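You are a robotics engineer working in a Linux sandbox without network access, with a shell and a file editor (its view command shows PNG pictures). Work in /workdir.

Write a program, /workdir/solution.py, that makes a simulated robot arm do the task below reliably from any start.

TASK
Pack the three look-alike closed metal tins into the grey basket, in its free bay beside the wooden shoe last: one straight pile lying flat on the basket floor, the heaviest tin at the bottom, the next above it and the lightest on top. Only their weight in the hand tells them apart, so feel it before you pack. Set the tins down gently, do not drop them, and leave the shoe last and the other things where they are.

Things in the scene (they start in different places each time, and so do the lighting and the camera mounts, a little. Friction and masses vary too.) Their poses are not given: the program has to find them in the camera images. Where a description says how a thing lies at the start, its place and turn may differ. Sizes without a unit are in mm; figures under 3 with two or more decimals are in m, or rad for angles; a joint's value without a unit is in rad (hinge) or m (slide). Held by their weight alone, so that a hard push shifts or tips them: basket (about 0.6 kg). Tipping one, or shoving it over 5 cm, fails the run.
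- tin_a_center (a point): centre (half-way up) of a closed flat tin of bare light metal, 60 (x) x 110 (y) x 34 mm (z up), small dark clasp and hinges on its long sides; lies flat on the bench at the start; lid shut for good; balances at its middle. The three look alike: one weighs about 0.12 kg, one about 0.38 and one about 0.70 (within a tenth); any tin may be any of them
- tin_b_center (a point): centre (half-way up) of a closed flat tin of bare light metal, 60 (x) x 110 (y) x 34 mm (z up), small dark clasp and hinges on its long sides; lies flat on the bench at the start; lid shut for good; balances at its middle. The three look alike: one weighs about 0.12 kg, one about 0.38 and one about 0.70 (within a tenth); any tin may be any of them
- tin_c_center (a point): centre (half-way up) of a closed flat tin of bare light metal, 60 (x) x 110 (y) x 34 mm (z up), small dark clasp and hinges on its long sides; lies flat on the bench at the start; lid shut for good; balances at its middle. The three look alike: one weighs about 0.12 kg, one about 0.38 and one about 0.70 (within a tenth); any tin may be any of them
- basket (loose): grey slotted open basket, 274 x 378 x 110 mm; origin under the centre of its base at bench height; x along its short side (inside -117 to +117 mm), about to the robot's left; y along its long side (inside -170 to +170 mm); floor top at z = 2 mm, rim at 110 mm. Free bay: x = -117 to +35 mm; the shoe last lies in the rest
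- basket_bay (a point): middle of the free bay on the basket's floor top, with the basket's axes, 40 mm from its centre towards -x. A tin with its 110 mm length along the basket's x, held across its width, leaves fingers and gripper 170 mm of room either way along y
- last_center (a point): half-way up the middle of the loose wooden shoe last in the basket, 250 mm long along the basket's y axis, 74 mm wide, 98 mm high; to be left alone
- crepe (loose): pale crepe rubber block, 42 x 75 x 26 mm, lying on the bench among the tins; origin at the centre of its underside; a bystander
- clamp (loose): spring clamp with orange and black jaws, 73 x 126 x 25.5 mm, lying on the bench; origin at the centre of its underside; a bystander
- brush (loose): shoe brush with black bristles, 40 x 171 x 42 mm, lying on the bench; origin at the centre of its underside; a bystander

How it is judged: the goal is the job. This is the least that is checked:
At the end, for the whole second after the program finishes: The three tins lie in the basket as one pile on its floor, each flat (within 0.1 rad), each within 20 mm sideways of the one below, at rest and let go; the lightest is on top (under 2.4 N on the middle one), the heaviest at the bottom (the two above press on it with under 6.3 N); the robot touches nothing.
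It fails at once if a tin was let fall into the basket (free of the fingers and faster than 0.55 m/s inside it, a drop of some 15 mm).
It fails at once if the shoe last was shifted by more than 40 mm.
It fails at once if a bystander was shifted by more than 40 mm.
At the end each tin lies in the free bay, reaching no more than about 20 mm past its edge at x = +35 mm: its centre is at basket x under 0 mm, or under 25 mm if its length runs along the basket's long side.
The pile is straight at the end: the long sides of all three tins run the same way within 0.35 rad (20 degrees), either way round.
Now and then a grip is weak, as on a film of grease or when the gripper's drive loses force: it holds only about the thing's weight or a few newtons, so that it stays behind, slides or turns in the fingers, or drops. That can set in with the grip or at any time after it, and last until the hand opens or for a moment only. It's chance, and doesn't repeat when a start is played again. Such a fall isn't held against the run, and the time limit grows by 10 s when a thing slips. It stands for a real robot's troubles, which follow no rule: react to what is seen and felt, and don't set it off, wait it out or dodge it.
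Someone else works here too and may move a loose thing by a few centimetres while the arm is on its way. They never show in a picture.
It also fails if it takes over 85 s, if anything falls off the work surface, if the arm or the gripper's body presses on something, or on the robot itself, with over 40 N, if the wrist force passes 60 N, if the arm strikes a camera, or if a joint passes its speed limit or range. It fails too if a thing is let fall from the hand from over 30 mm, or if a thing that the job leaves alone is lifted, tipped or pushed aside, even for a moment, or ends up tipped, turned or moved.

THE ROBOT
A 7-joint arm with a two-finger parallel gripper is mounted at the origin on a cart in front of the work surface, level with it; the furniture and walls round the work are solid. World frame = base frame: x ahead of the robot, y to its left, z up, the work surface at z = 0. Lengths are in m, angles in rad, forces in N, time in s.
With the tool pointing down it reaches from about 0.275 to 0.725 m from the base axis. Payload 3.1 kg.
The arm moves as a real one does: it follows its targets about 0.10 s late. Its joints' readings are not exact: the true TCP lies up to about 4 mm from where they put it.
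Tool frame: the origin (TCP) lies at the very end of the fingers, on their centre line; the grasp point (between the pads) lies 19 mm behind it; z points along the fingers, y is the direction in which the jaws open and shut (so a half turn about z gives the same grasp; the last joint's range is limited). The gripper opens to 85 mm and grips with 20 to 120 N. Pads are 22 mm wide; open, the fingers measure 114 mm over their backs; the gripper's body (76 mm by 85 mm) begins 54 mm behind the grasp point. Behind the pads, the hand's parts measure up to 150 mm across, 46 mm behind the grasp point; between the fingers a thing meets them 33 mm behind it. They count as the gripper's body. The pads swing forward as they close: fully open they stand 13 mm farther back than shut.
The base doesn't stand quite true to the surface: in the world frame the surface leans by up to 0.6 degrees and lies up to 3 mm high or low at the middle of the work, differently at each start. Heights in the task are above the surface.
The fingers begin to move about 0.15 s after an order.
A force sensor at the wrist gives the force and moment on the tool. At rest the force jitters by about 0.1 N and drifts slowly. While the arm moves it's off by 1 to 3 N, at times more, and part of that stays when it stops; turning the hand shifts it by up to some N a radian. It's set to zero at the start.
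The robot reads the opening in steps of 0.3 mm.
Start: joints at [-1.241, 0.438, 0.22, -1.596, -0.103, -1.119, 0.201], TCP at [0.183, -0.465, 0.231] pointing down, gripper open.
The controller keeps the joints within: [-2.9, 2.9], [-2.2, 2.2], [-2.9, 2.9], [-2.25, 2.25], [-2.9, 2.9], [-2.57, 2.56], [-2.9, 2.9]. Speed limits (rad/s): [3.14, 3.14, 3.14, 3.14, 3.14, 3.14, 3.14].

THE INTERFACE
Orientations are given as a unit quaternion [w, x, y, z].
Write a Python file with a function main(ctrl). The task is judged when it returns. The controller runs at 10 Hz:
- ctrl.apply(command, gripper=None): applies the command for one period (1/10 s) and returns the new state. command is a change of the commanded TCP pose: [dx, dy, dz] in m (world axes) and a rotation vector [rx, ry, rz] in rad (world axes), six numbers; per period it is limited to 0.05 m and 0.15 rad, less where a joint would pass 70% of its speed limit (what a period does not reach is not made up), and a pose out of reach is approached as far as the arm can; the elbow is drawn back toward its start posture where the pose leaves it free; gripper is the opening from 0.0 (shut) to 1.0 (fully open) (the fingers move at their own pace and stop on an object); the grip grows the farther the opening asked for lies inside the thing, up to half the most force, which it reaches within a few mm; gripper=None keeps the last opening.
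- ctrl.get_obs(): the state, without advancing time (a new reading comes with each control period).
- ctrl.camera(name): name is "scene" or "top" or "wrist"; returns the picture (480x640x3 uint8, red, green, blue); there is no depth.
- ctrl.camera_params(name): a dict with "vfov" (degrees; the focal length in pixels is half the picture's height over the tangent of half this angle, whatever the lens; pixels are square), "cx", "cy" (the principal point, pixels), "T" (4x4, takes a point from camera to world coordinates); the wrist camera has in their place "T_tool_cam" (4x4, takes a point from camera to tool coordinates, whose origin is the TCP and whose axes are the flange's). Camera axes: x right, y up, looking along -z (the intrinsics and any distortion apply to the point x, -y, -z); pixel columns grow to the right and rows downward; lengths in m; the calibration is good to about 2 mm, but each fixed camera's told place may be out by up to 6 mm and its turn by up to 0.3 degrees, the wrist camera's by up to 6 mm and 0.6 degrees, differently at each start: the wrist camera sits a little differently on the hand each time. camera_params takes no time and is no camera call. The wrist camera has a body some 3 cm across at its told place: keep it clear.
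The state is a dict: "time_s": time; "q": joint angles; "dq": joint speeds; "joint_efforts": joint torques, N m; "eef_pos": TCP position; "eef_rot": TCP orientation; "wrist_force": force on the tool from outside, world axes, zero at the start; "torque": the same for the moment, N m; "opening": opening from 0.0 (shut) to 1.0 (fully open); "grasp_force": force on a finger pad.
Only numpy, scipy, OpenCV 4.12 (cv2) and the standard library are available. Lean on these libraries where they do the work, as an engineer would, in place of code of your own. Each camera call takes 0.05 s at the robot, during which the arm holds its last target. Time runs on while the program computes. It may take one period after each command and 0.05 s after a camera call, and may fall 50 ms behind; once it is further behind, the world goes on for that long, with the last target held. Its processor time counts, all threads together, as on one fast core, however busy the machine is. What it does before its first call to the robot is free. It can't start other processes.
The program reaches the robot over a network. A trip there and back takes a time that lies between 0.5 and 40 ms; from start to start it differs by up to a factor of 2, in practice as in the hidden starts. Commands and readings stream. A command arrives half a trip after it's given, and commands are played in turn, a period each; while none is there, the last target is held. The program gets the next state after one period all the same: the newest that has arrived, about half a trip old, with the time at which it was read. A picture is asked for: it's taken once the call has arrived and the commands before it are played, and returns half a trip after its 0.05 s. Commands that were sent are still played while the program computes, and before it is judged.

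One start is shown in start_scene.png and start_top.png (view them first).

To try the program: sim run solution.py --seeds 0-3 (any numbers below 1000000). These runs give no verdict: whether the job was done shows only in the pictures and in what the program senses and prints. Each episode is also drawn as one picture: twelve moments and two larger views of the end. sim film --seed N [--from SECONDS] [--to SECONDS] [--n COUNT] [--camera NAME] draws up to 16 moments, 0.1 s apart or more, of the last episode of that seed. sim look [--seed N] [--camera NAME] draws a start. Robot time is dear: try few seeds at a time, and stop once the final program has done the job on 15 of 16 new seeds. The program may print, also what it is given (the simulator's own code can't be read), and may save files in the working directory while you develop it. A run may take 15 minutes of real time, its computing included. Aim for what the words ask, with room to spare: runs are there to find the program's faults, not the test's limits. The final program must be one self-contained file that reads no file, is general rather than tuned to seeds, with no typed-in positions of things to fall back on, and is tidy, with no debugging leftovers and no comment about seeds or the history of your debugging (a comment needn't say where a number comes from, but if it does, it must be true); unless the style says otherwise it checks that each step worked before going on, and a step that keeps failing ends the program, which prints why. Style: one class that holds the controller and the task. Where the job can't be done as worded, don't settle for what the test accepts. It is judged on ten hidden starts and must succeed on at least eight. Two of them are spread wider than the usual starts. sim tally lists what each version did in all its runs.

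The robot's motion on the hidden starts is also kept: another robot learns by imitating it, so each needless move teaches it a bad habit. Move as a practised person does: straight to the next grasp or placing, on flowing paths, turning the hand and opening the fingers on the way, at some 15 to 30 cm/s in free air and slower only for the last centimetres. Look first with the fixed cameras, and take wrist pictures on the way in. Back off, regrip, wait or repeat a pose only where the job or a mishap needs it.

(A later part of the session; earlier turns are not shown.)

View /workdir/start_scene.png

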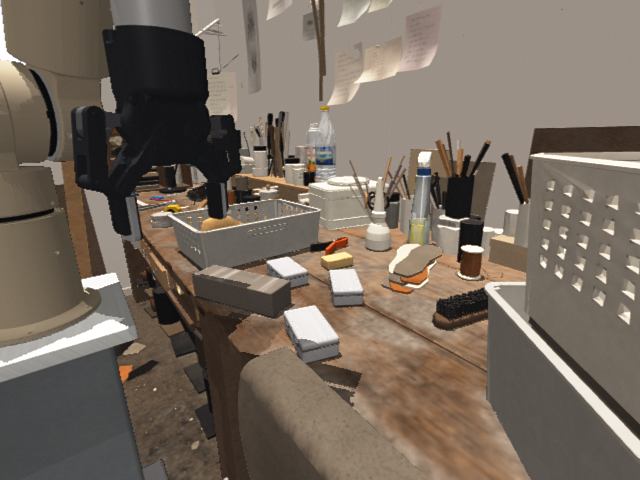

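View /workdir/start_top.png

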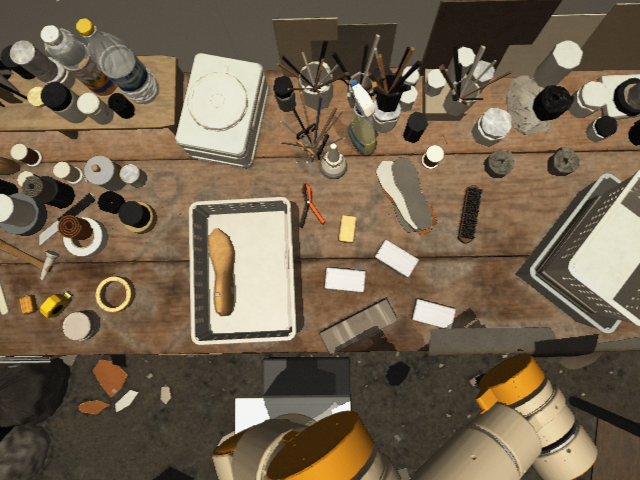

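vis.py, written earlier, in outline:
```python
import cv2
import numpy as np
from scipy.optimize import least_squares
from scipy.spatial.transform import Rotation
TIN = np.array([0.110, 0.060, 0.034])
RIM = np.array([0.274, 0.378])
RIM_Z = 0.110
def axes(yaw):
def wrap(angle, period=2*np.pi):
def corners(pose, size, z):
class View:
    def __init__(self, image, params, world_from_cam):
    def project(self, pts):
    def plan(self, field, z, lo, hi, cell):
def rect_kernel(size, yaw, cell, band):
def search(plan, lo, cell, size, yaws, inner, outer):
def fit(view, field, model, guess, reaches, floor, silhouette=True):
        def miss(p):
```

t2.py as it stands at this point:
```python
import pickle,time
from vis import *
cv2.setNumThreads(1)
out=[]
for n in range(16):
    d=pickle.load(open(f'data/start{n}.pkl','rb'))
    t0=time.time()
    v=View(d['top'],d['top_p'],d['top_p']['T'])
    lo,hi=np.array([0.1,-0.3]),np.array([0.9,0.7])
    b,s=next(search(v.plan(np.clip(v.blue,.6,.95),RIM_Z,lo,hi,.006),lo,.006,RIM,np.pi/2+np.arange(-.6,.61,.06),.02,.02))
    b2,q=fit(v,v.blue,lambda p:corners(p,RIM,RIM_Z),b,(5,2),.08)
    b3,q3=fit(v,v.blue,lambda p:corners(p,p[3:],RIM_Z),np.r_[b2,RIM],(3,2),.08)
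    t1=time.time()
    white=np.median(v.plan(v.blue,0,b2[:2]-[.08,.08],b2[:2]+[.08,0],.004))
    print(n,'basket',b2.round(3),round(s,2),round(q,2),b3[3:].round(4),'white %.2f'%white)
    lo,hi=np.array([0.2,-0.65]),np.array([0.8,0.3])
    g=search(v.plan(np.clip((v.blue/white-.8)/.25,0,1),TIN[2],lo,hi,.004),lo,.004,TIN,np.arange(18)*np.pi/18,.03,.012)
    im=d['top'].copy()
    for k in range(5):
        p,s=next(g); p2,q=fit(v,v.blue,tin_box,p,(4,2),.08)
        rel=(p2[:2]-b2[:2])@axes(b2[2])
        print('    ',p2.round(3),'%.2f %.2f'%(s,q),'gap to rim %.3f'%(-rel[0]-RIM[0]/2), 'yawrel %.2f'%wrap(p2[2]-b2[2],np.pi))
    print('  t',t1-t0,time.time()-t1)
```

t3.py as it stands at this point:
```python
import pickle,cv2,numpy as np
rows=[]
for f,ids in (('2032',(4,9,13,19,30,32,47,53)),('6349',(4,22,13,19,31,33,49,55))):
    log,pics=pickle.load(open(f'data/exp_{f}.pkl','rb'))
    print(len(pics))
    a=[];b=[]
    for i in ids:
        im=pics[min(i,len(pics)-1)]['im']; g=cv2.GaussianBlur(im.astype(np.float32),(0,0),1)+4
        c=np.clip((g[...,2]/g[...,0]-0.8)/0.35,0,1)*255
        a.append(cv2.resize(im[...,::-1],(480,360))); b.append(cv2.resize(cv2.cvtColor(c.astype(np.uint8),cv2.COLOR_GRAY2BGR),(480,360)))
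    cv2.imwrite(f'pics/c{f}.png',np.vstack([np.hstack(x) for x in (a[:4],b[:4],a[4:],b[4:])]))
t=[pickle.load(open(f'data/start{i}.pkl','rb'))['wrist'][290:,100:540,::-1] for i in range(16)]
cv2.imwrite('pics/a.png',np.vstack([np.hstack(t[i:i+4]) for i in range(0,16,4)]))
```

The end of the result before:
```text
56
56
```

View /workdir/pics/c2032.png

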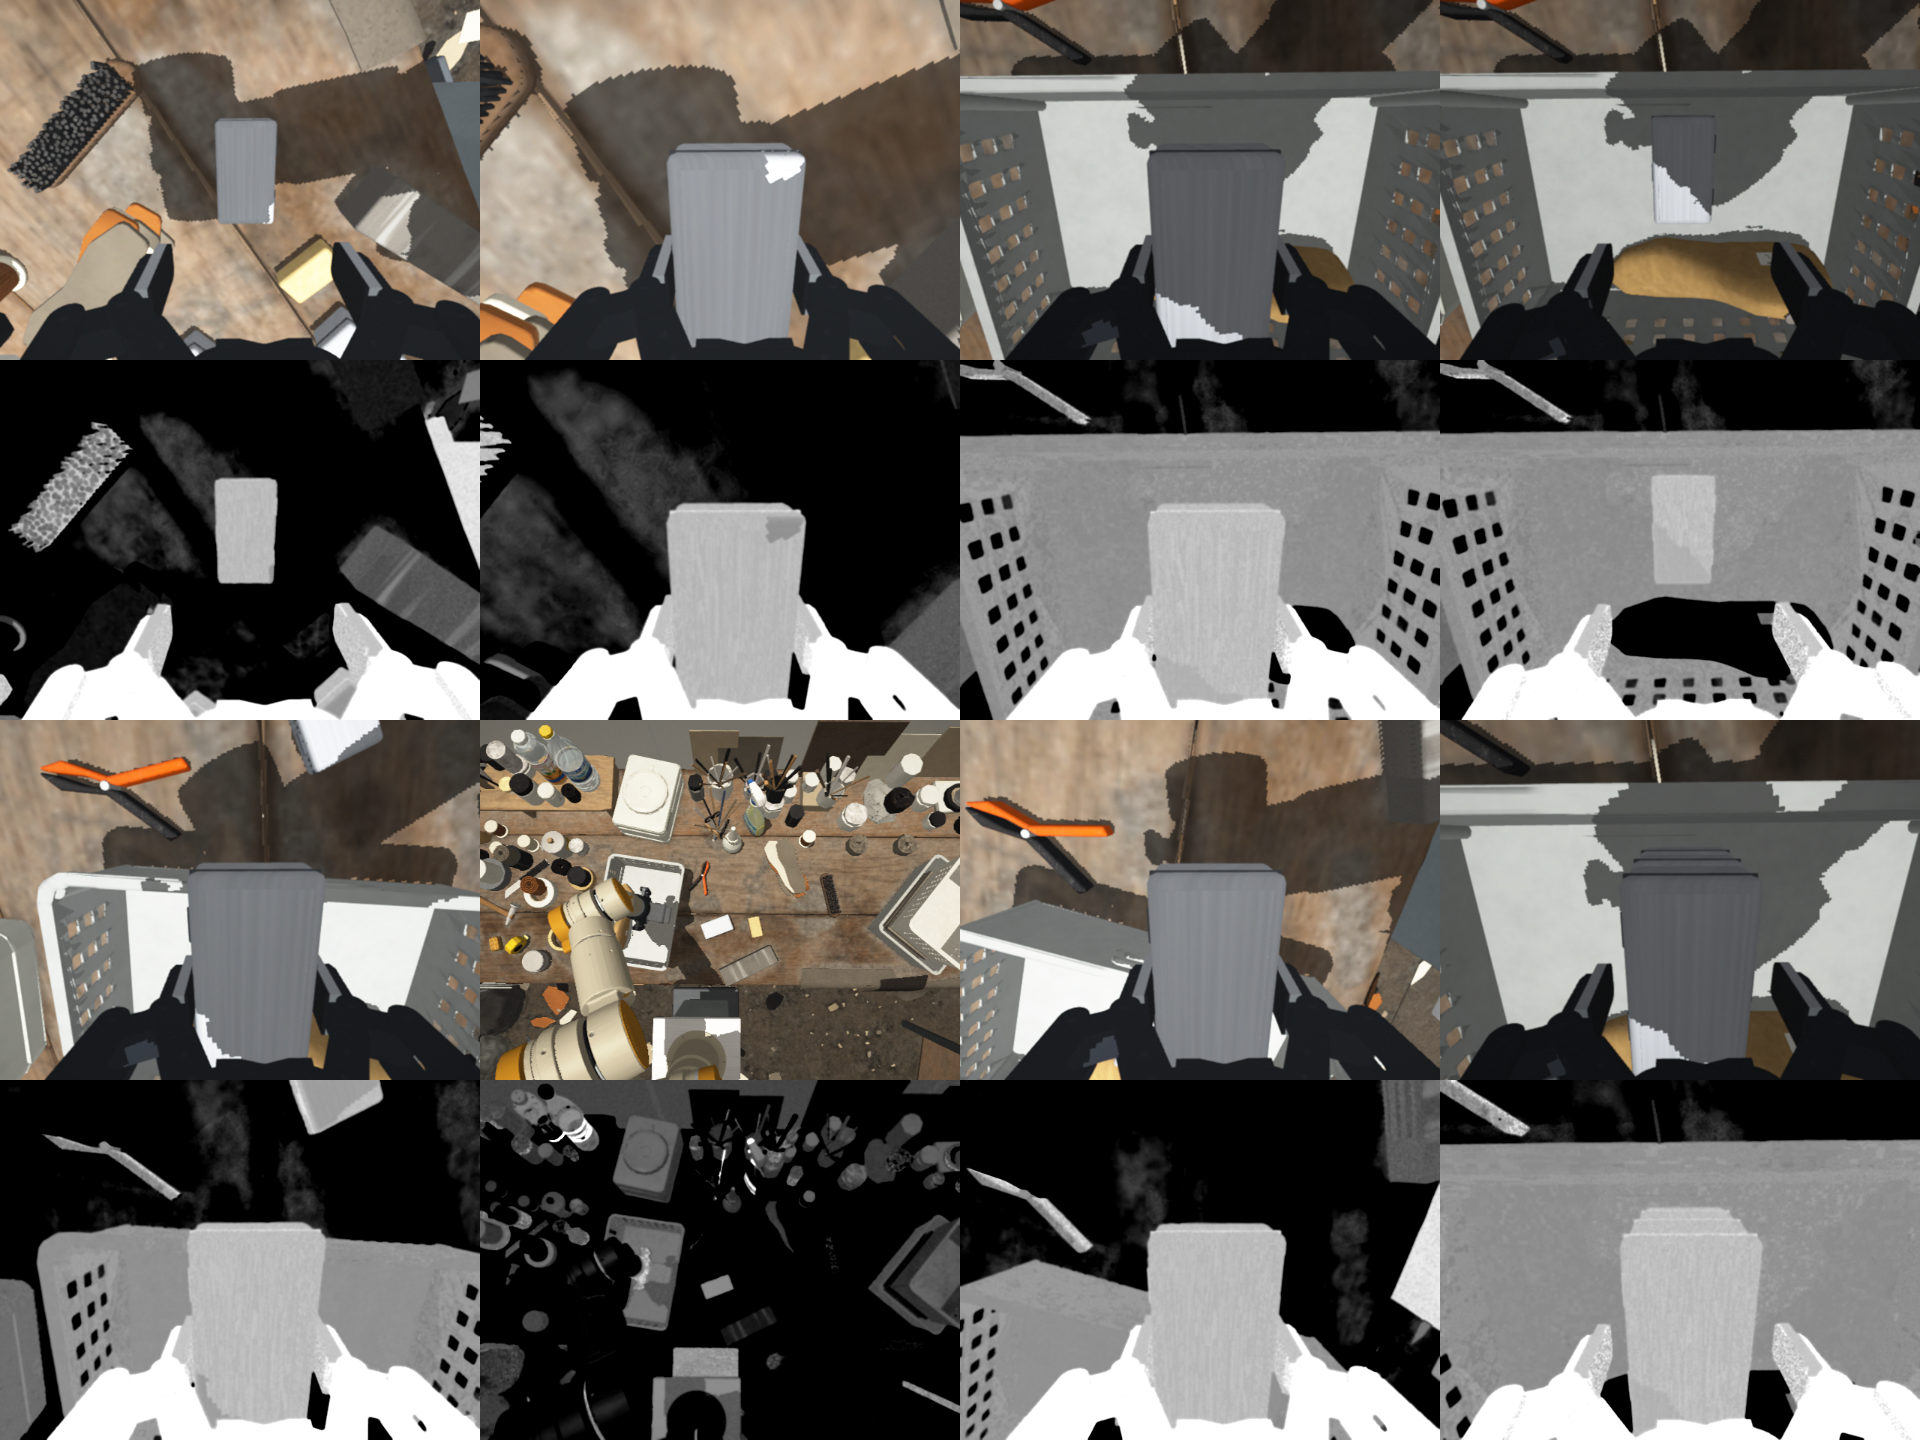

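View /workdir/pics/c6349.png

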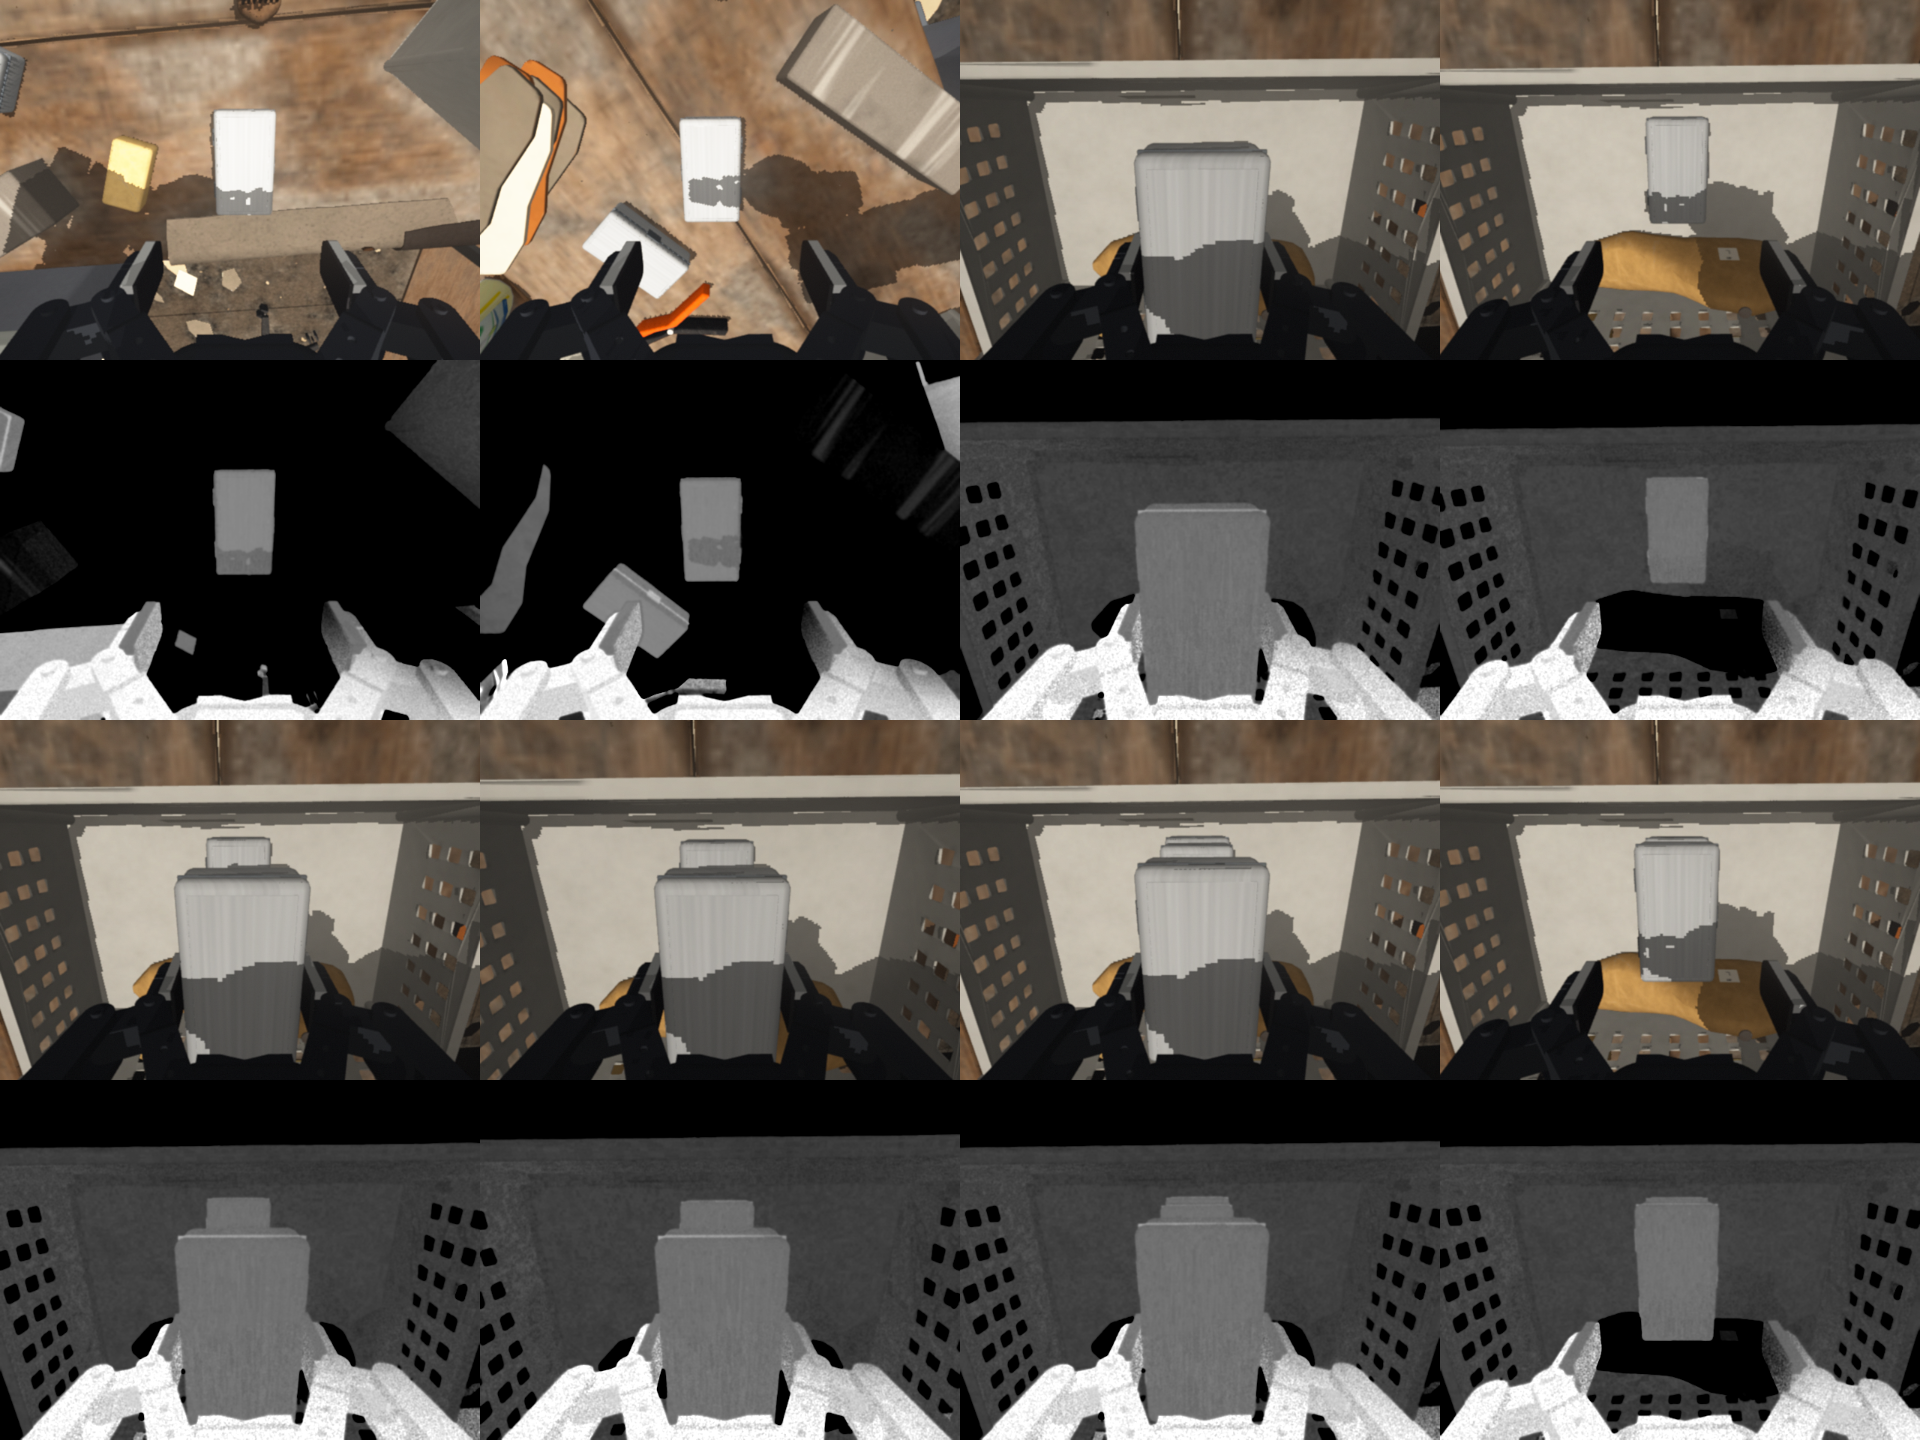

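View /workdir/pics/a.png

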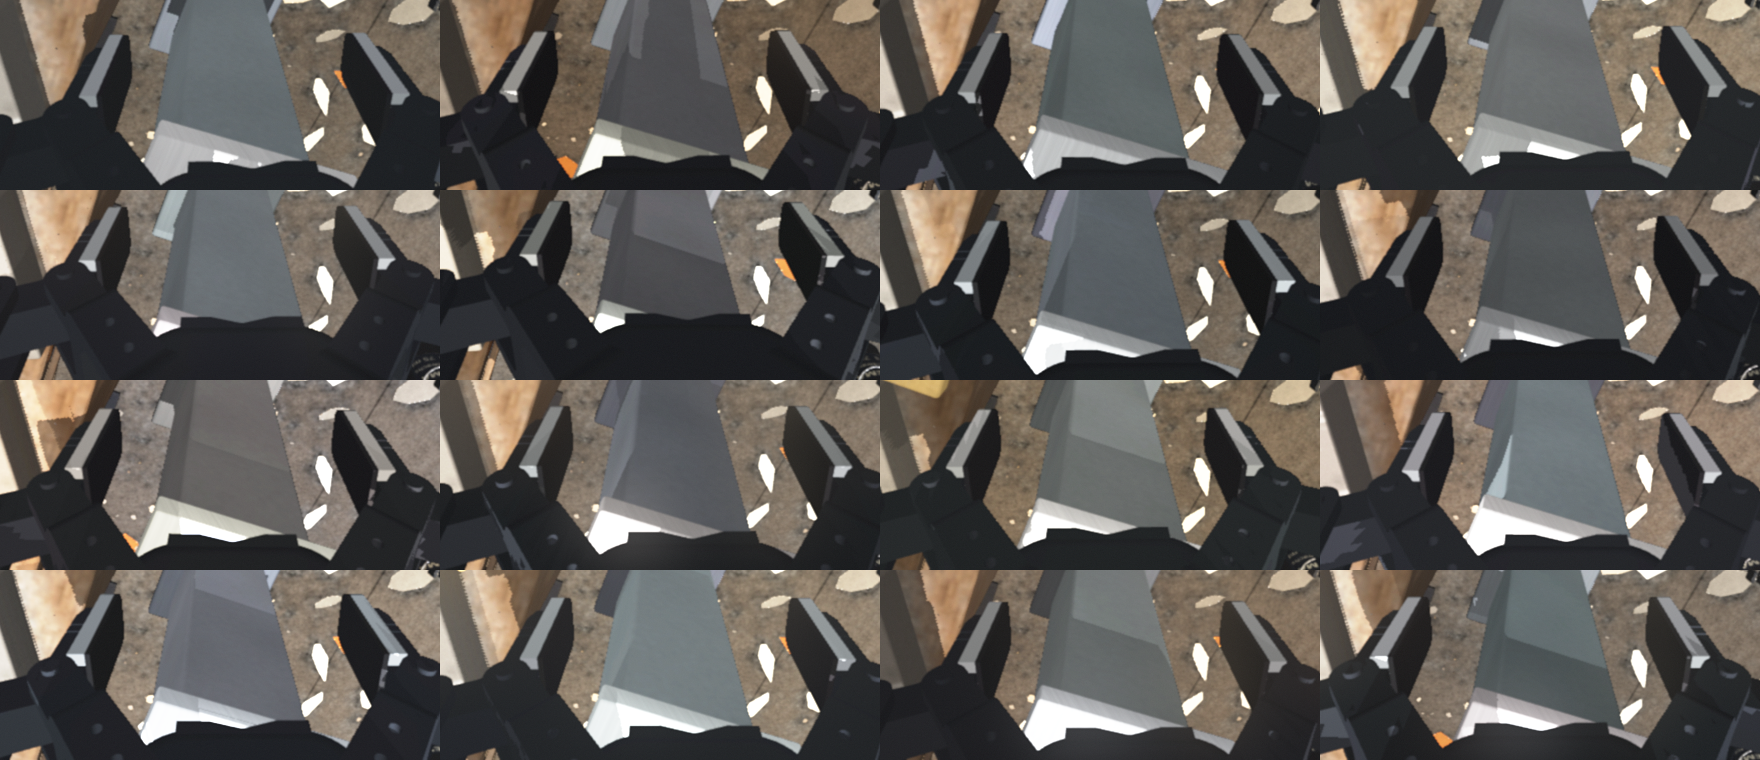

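```bash
cd /workdir; cat > t4.py <<'E'
import pickle
from vis import *
np.set_printoptions(precision=4,suppress=True)
def wv(im,wp,o):
    T=np.eye(4); T[:3,:3]=Rotation.from_quat(o['eef_rot'],scalar_first=True).as_matrix(); T[:3,3]=o['eef_pos']
    return View(im,wp,T@wp['T_tool_cam'])
if __name__=='__main__':
  log,pics=pickle.load(open('data/exp_6349.pkl','rb'))
  p=pics[22]; w=wv(p['im'],p['p'],p['b']); t=np.array([ 0.51654466, -0.21082875,  1.02554161])
  print(w.project(tin_box(t)))
  for r in ((25,),(25,8),(8,),(8,3)): print(fit(w,w.blue,tin_box,t,r,.08))
  d=pickle.load(open('data/start1.pkl','rb'))
  cv2.imwrite('pics/a.png',cv2.resize(np.vstack([np.hstack([d['top'],d['scene']]),np.hstack([d['wrist'],pics[4]['im']])])[...,::-1],None,fx=1.5,fy=1.5))
E
python3 t4.py
```

View /workdir/pics/a.png

```text
[[356.8294 277.2601]
 [361.7977 151.1276]
 [286.3265 151.1142]
 [289.6286 277.2879]
 [361.2213 295.0992]
 [367.4074 155.9249]
 [282.6562 155.9117]
 [286.7609 295.1361]]
(array([ 0.5286, -0.215 ,  1.0368]), 0.6785714285714286)
(array([ 0.5287, -0.2149,  1.0317]), 0.7142857142857143)
(array([ 0.9587, -0.4765,  0.9377]), 0.25)
(array([ 0.9587, -0.4765,  0.9377]), 0.0)
```

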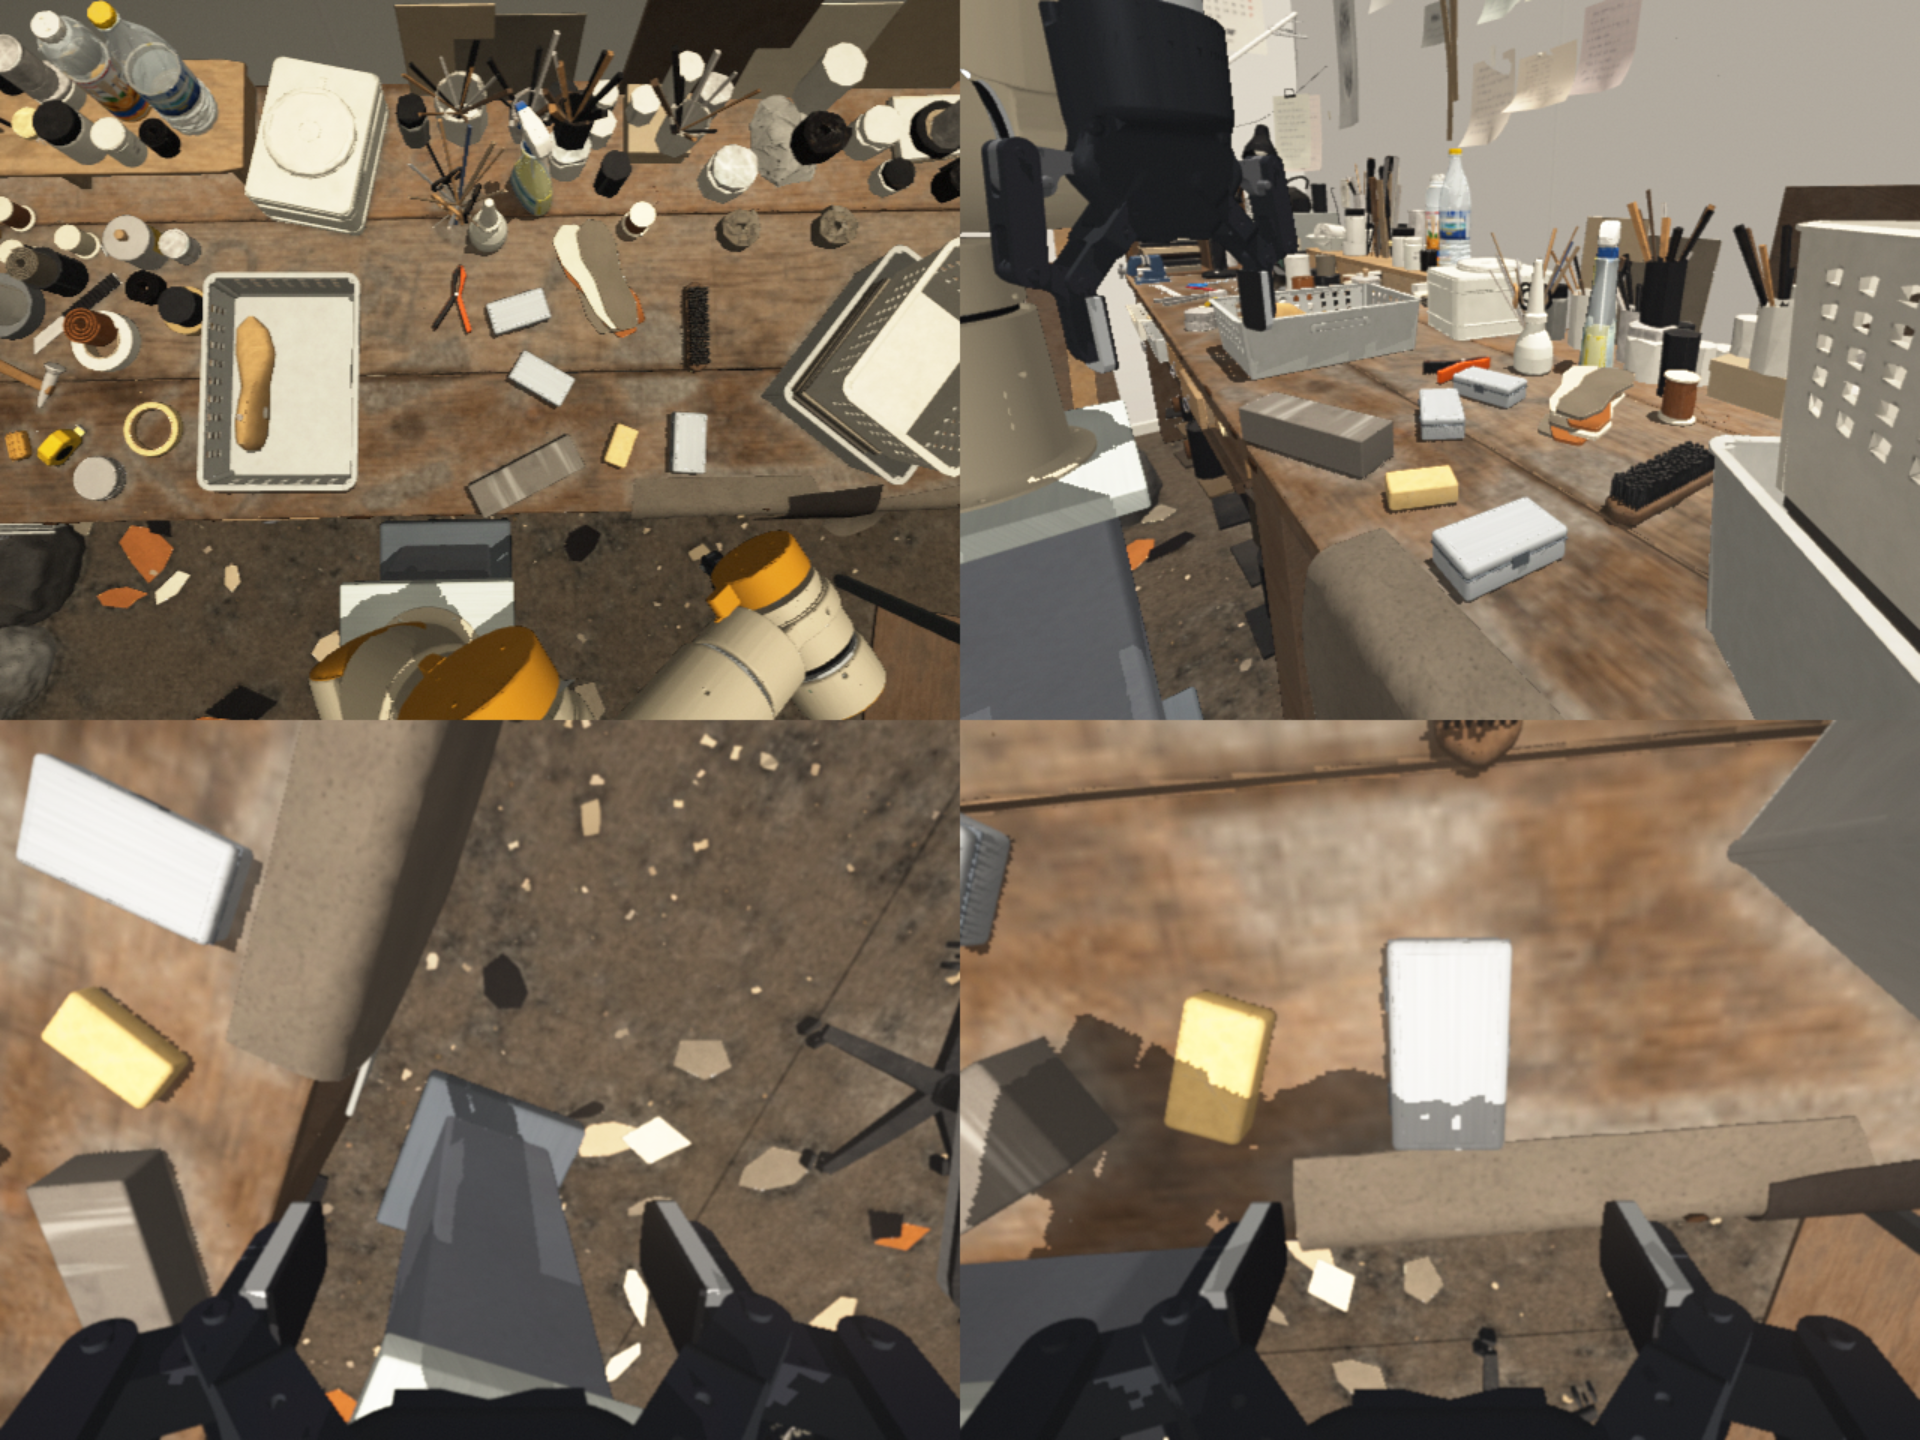

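```bash
cd /workdir; cat > vis.py <<'E'
import itertools

import cv2
import numpy as np
from scipy.optimize import least_squares
from scipy.spatial.transform import Rotation

TIN = np.array([0.110, 0.060, 0.034])
RIM = np.array([0.274, 0.378, 0.0])
RIM_Z = 0.110
TOOL_IN_HAND = np.diag([1.0, -1.0, -1.0, 1.0])
CORNERS = np.array(list(itertools.product((-0.5, 0.5), repeat=3)))

def wrap(angle, period=2*np.pi):
    return (angle + period / 2) % period - period / 2

def matrix(pose):
    m = np.eye(4)
    m[:3, :3] = Rotation.from_euler("ZYX", pose[3:]).as_matrix()
    m[:3, 3] = pose[:3]
    return m

def carry(m, points):
    return points @ m[:3, :3].T + m[:3, 3]

def box(pose, size=TIN):
    return carry(matrix(pose), CORNERS * size)

class View:
    def __init__(self, image, params, world_from_cam):
        self.image = image
        f = image.shape[0] / 2 / np.tan(np.radians(params["vfov"]) / 2)
        K = np.array([[f, 0, params["cx"]], [0, f, params["cy"]], [0, 0, 1]])
        self.P = K @ np.diag([1., -1, -1]) @ np.linalg.inv(world_from_cam)[:3]
        rgb = cv2.GaussianBlur(image.astype(np.float32),(3,3),0) + 2
        self.blue = rgb[..., 2] / rgb[..., 0]
    def project(self, pts):
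        h = pts @ self.P[:, :3].T + self.P[:, 3]
        return h[..., :2] / h[..., 2:]
    def fit(self, field, model, guess, slack, reaches, floor, sides=None):
        x = np.array(guess, float); free=np.flatnonzero(slack); slack=np.asarray(slack)[free]
        def at(d):
            p=np.array(guess,float); p[free]+=d*slack; return p
        d=np.zeros(len(free))
        for reach in reaches:
            uv = self.project(model(at(d)))
            if sides is None:
                i = cv2.convexHull(uv.astype(np.float32), returnPoints=False).ravel(); j=np.roll(i,-1)
                length = np.linalg.norm(uv[j] - uv[i], axis=1)
                keep = length > 0.2 * length.max(); i,j=i[keep],j[keep]
            else: i,j=np.array(sides).T
            t = np.linspace(0.15, 0.85, 14)
            i, j, t = np.repeat(i, len(t)), np.repeat(j, len(t)), np.tile(t, len(i))[:, None]
            along = uv[j] - uv[i]
            normal = along[:, ::-1] * [1, -1] / np.linalg.norm(along, axis=1)[:, None]
            start = uv[i] + t * along
            steps = np.arange(-reach - 2, reach + 2.1, 0.5)
            line = (start[:, None] + steps[:, None] * normal[:, None]).astype(np.float32)
            prof = cv2.remap(field, line, None, cv2.INTER_LINEAR, borderValue=np.nan)
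            fall = cv2.blur(np.nan_to_num(prof[:, :-6] - prof[:, 6:]),(5,1))
            k = fall.argmax(1)
            ok = fall.max(1) > floor
            edge = start + steps[3:-3][k, None] * normal
            def miss(d):
                uv = self.project(model(at(d)))
                return ((uv[i] + t * (uv[j] - uv[i]) - edge) * normal).sum(1)
            d = least_squares(lambda d: np.r_[miss(d)[ok],d], d, loss="cauchy", f_scale=max(1,reach/4), max_nfev=10).x
        return at(d), float(np.mean(ok & (np.abs(miss(d)) < 2)))
E
cat > t5.py <<'E'
import pickle,time
from vis import *
np.set_printoptions(precision=1,suppress=True)
# left pad (hand +y or -y) outline
pad=np.array([[.011,.049,.013],[.011,.0425,.013],[-.011,.0425,.013],[-.011,.0425,.045]])
PADS=np.vstack([pad,pad*[1,-1,1]])
SIDES=[(0,1),(1,2),(2,3),(5,4),(6,5),(7,6)]
def calib(im,wp):
    v=View(im,wp,TOOL_IN_HAND@wp['T_tool_cam'])
    s,q=v.fit(np.clip(v.blue,.7,1.0),lambda p:PADS-p,np.zeros(3),[.005]*3,(20,8,3),.05,SIDES)
    return s,q,v
def hand(o):
    T=np.eye(4); T[:3,:3]=Rotation.from_quat(o['eef_rot'],scalar_first=True).as_matrix(); T[:3,3]=o['eef_pos']; return T@TOOL_IN_HAND
if __name__=='__main__':
  S=[];ims=[]
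  for n in range(16):
    d=pickle.load(open(f'data/start{n}.pkl','rb')); t=time.time()
    s,q,v=calib(d['wrist'],d['wrist_p']); print(n,s*1e3,round(q,2),round(time.time()-t,3)); S.append(s)
    im=d['wrist'].copy()
    for p in v.project(PADS-s).reshape(2,4,2): cv2.polylines(im,[p.round().astype(np.int32)],False,(0,255,0))
    ims.append(im[290:,100:540,::-1])
  print(np.mean(S,0)*1e3); cv2.imwrite('pics/a.png',np.vstack([np.hstack(ims[i:i+4]) for i in range(0,16,4)]))
  for f,t in (('2032',[0.489,-0.36,.017,1.02,0,0]),('6349',[.397,-.481,.017,-.076,0,0])):
    log,pics=pickle.load(open(f'data/exp_{f}.pkl','rb'))
    s,q,_=calib(pics[1]['im'],pics[1]['p']); print(f,s*1e3)
    for k in range(2,10):
      p=pics[k]
      for back in ((0,.025,.05,.075) if k in (2,3,5,6) else (0,)):
        al=1-back/(p['b']['time_s']-p['a']['time_s'])
        H=hand(p['a'])*(1-al)+al*hand(p['b']); C=TOOL_IN_HAND@p['p']['T_tool_cam']; C[:3,3]+=s
        v=View(p['im'],p['p'],H@C); t0=time.time()
        x,q=v.fit(np.clip(v.blue,.7,1.05),box,t,[.01,.01,.01,.1,0,0],(25,8,3),.05)
        print(k,back,x[:4]*1e3,round(q,2),round(time.time()-t0,3))
E
python3 t5.py
```

View /workdir/pics/a.png

```text
0 [ 4.2  1.8 -3.2] 0.81 0.017
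1 [ 3.1 -3.9 -3.2] 0.76 0.009
2 [ 5.3  1.  -1.8] 0.81 0.008
3 [ 0.7  0.2 -4. ] 0.77 0.008
4 [-1.3  0.6  0.8] 0.75 0.007
5 [-3.1  1.6  0.6] 0.69 0.008
6 [ 1.1  1.8 -6. ] 0.75 0.009
7 [ 0.7 -1.5 -3.6] 0.7 0.009
8 [ 0.4 -2.  -3.1] 0.68 0.009
9 [ 0.7  2.1 -3.9] 0.65 0.008
10 [ 4.  -3.6  0.4] 0.77 0.007
11 [ 5.9  1.8 -0. ] 0.85 0.008
12 [-1.1 -0.5 -5.3] 0.67 0.007
13 [ 1.1  3.1 -4.4] 0.71 0.007
14 [ 3.9  1.3 -2.8] 0.79 0.008
15 [-1.1 -4.8 -7.1] 0.64 0.009
[ 1.5 -0.1 -2.9]
2032 [ 4.2  1.8 -3.2]
2 0 [ 507.5 -363.5    9.8  990.5] 0.89 0.009
2 0.025 [ 499.6 -362.6   11.1 1007.9] 0.89 0.007
2 0.05 [ 491.7 -361.9   12.7 1026.2] 0.89 0.006
2 0.075 [ 483.7 -361.2   14.2 1046.1] 0.89 0.006
3 0 [ 501.  -361.5   10.1 1001.5] 0.91 0.006
3 0.025 [ 495.3 -362.3   11.8 1015.5] 0.91 0.006
3 0.05 [ 489.8 -363.1   13.2 1033. ] 0.91 0.006
3 0.075 [ 484.2 -363.8   14.8 1047.2] 0.91 0.007
4 0 [ 488.6 -365.1   12.2 1026. ] 1.0 0.007
5 0 [ 488.3 -363.5    5.9 1028.8] 1.0 0.007
5 0.025 [ 488.4 -363.8    8.4 1028.1] 1.0 0.007
5 0.05 [ 488.5 -364.    11.1 1029. ] 1.0 0.007
5 0.075 [ 488.7 -364.2   13.5 1028.8] 0.98 0.007
6 0 [ 487.8 -363.5    5.4 1026.8] 0.98 0.007
6 0.025 [ 487.9 -363.5    8.9 1026.3] 0.98 0.006
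6 0.05 [ 488.  -363.5   12.4 1025.9] 0.98 0.007
6 0.075 [ 488.1 -363.5   15.9 1026. ] 0.98 0.006
7 0 [ 487.3 -363.3   12.9 1025.7] 0.75 0.007
8 0 [ 487.  -363.    12.6 1028.2] 0.5 0.006
9 0 [ 487.2 -362.9   28.6 1028.2] 0.5 0.007
6349 [ 3.1 -3.9 -3.2]
2 0 [ 415.  -480.4    9.1  -14.6] 1.0 0.008
2 0.025 [ 409.3 -482.5   10.7  -40.5] 1.0 0.008
2 0.05 [ 403.6 -484.7   12.1  -67.2] 1.0 0.007
2 0.075 [ 398.  -486.8   13.5  -89.6] 1.0 0.007
3 0 [ 411.6 -483.     9.7  -24.8] 1.0 0.007
3 0.025 [ 407.3 -484.2   11.1  -46.2] 1.0 0.007
3 0.05 [ 402.9 -485.3   12.6  -67.1] 1.0 0.007
3 0.075 [ 398.6 -486.5   14.3  -86.7] 1.0 0.006
4 0 [ 400.1 -485.1    9.1  -73.2] 0.89 0.007
5 0 [ 399.8 -484.4    3.6  -71.2] 0.98 0.007
5 0.025 [ 399.8 -484.7    6.2  -70.7] 0.91 0.006
5 0.05 [ 399.7 -485.     8.6  -70.4] 0.93 0.007
5 0.075 [ 399.7 -485.2   11.1  -69.8] 0.91 0.007
6 0 [ 399.7 -485.7    3.1  -76.1] 0.89 0.006
6 0.025 [ 399.7 -485.7    6.7  -75.2] 0.93 0.007
6 0.05 [ 399.6 -485.6   10.1  -76.3] 0.91 0.006
6 0.075 [ 399.5 -485.6   13.6  -77.1] 0.89 0.007
7 0 [ 399.1 -485.9   12.4  -73.7] 0.75 0.007
8 0 [ 400.  -482.6   12.2  -74.8] 0.55 0.008
9 0 [ 399.5 -482.1   26.9  -74.7] 0.55 0.006
```

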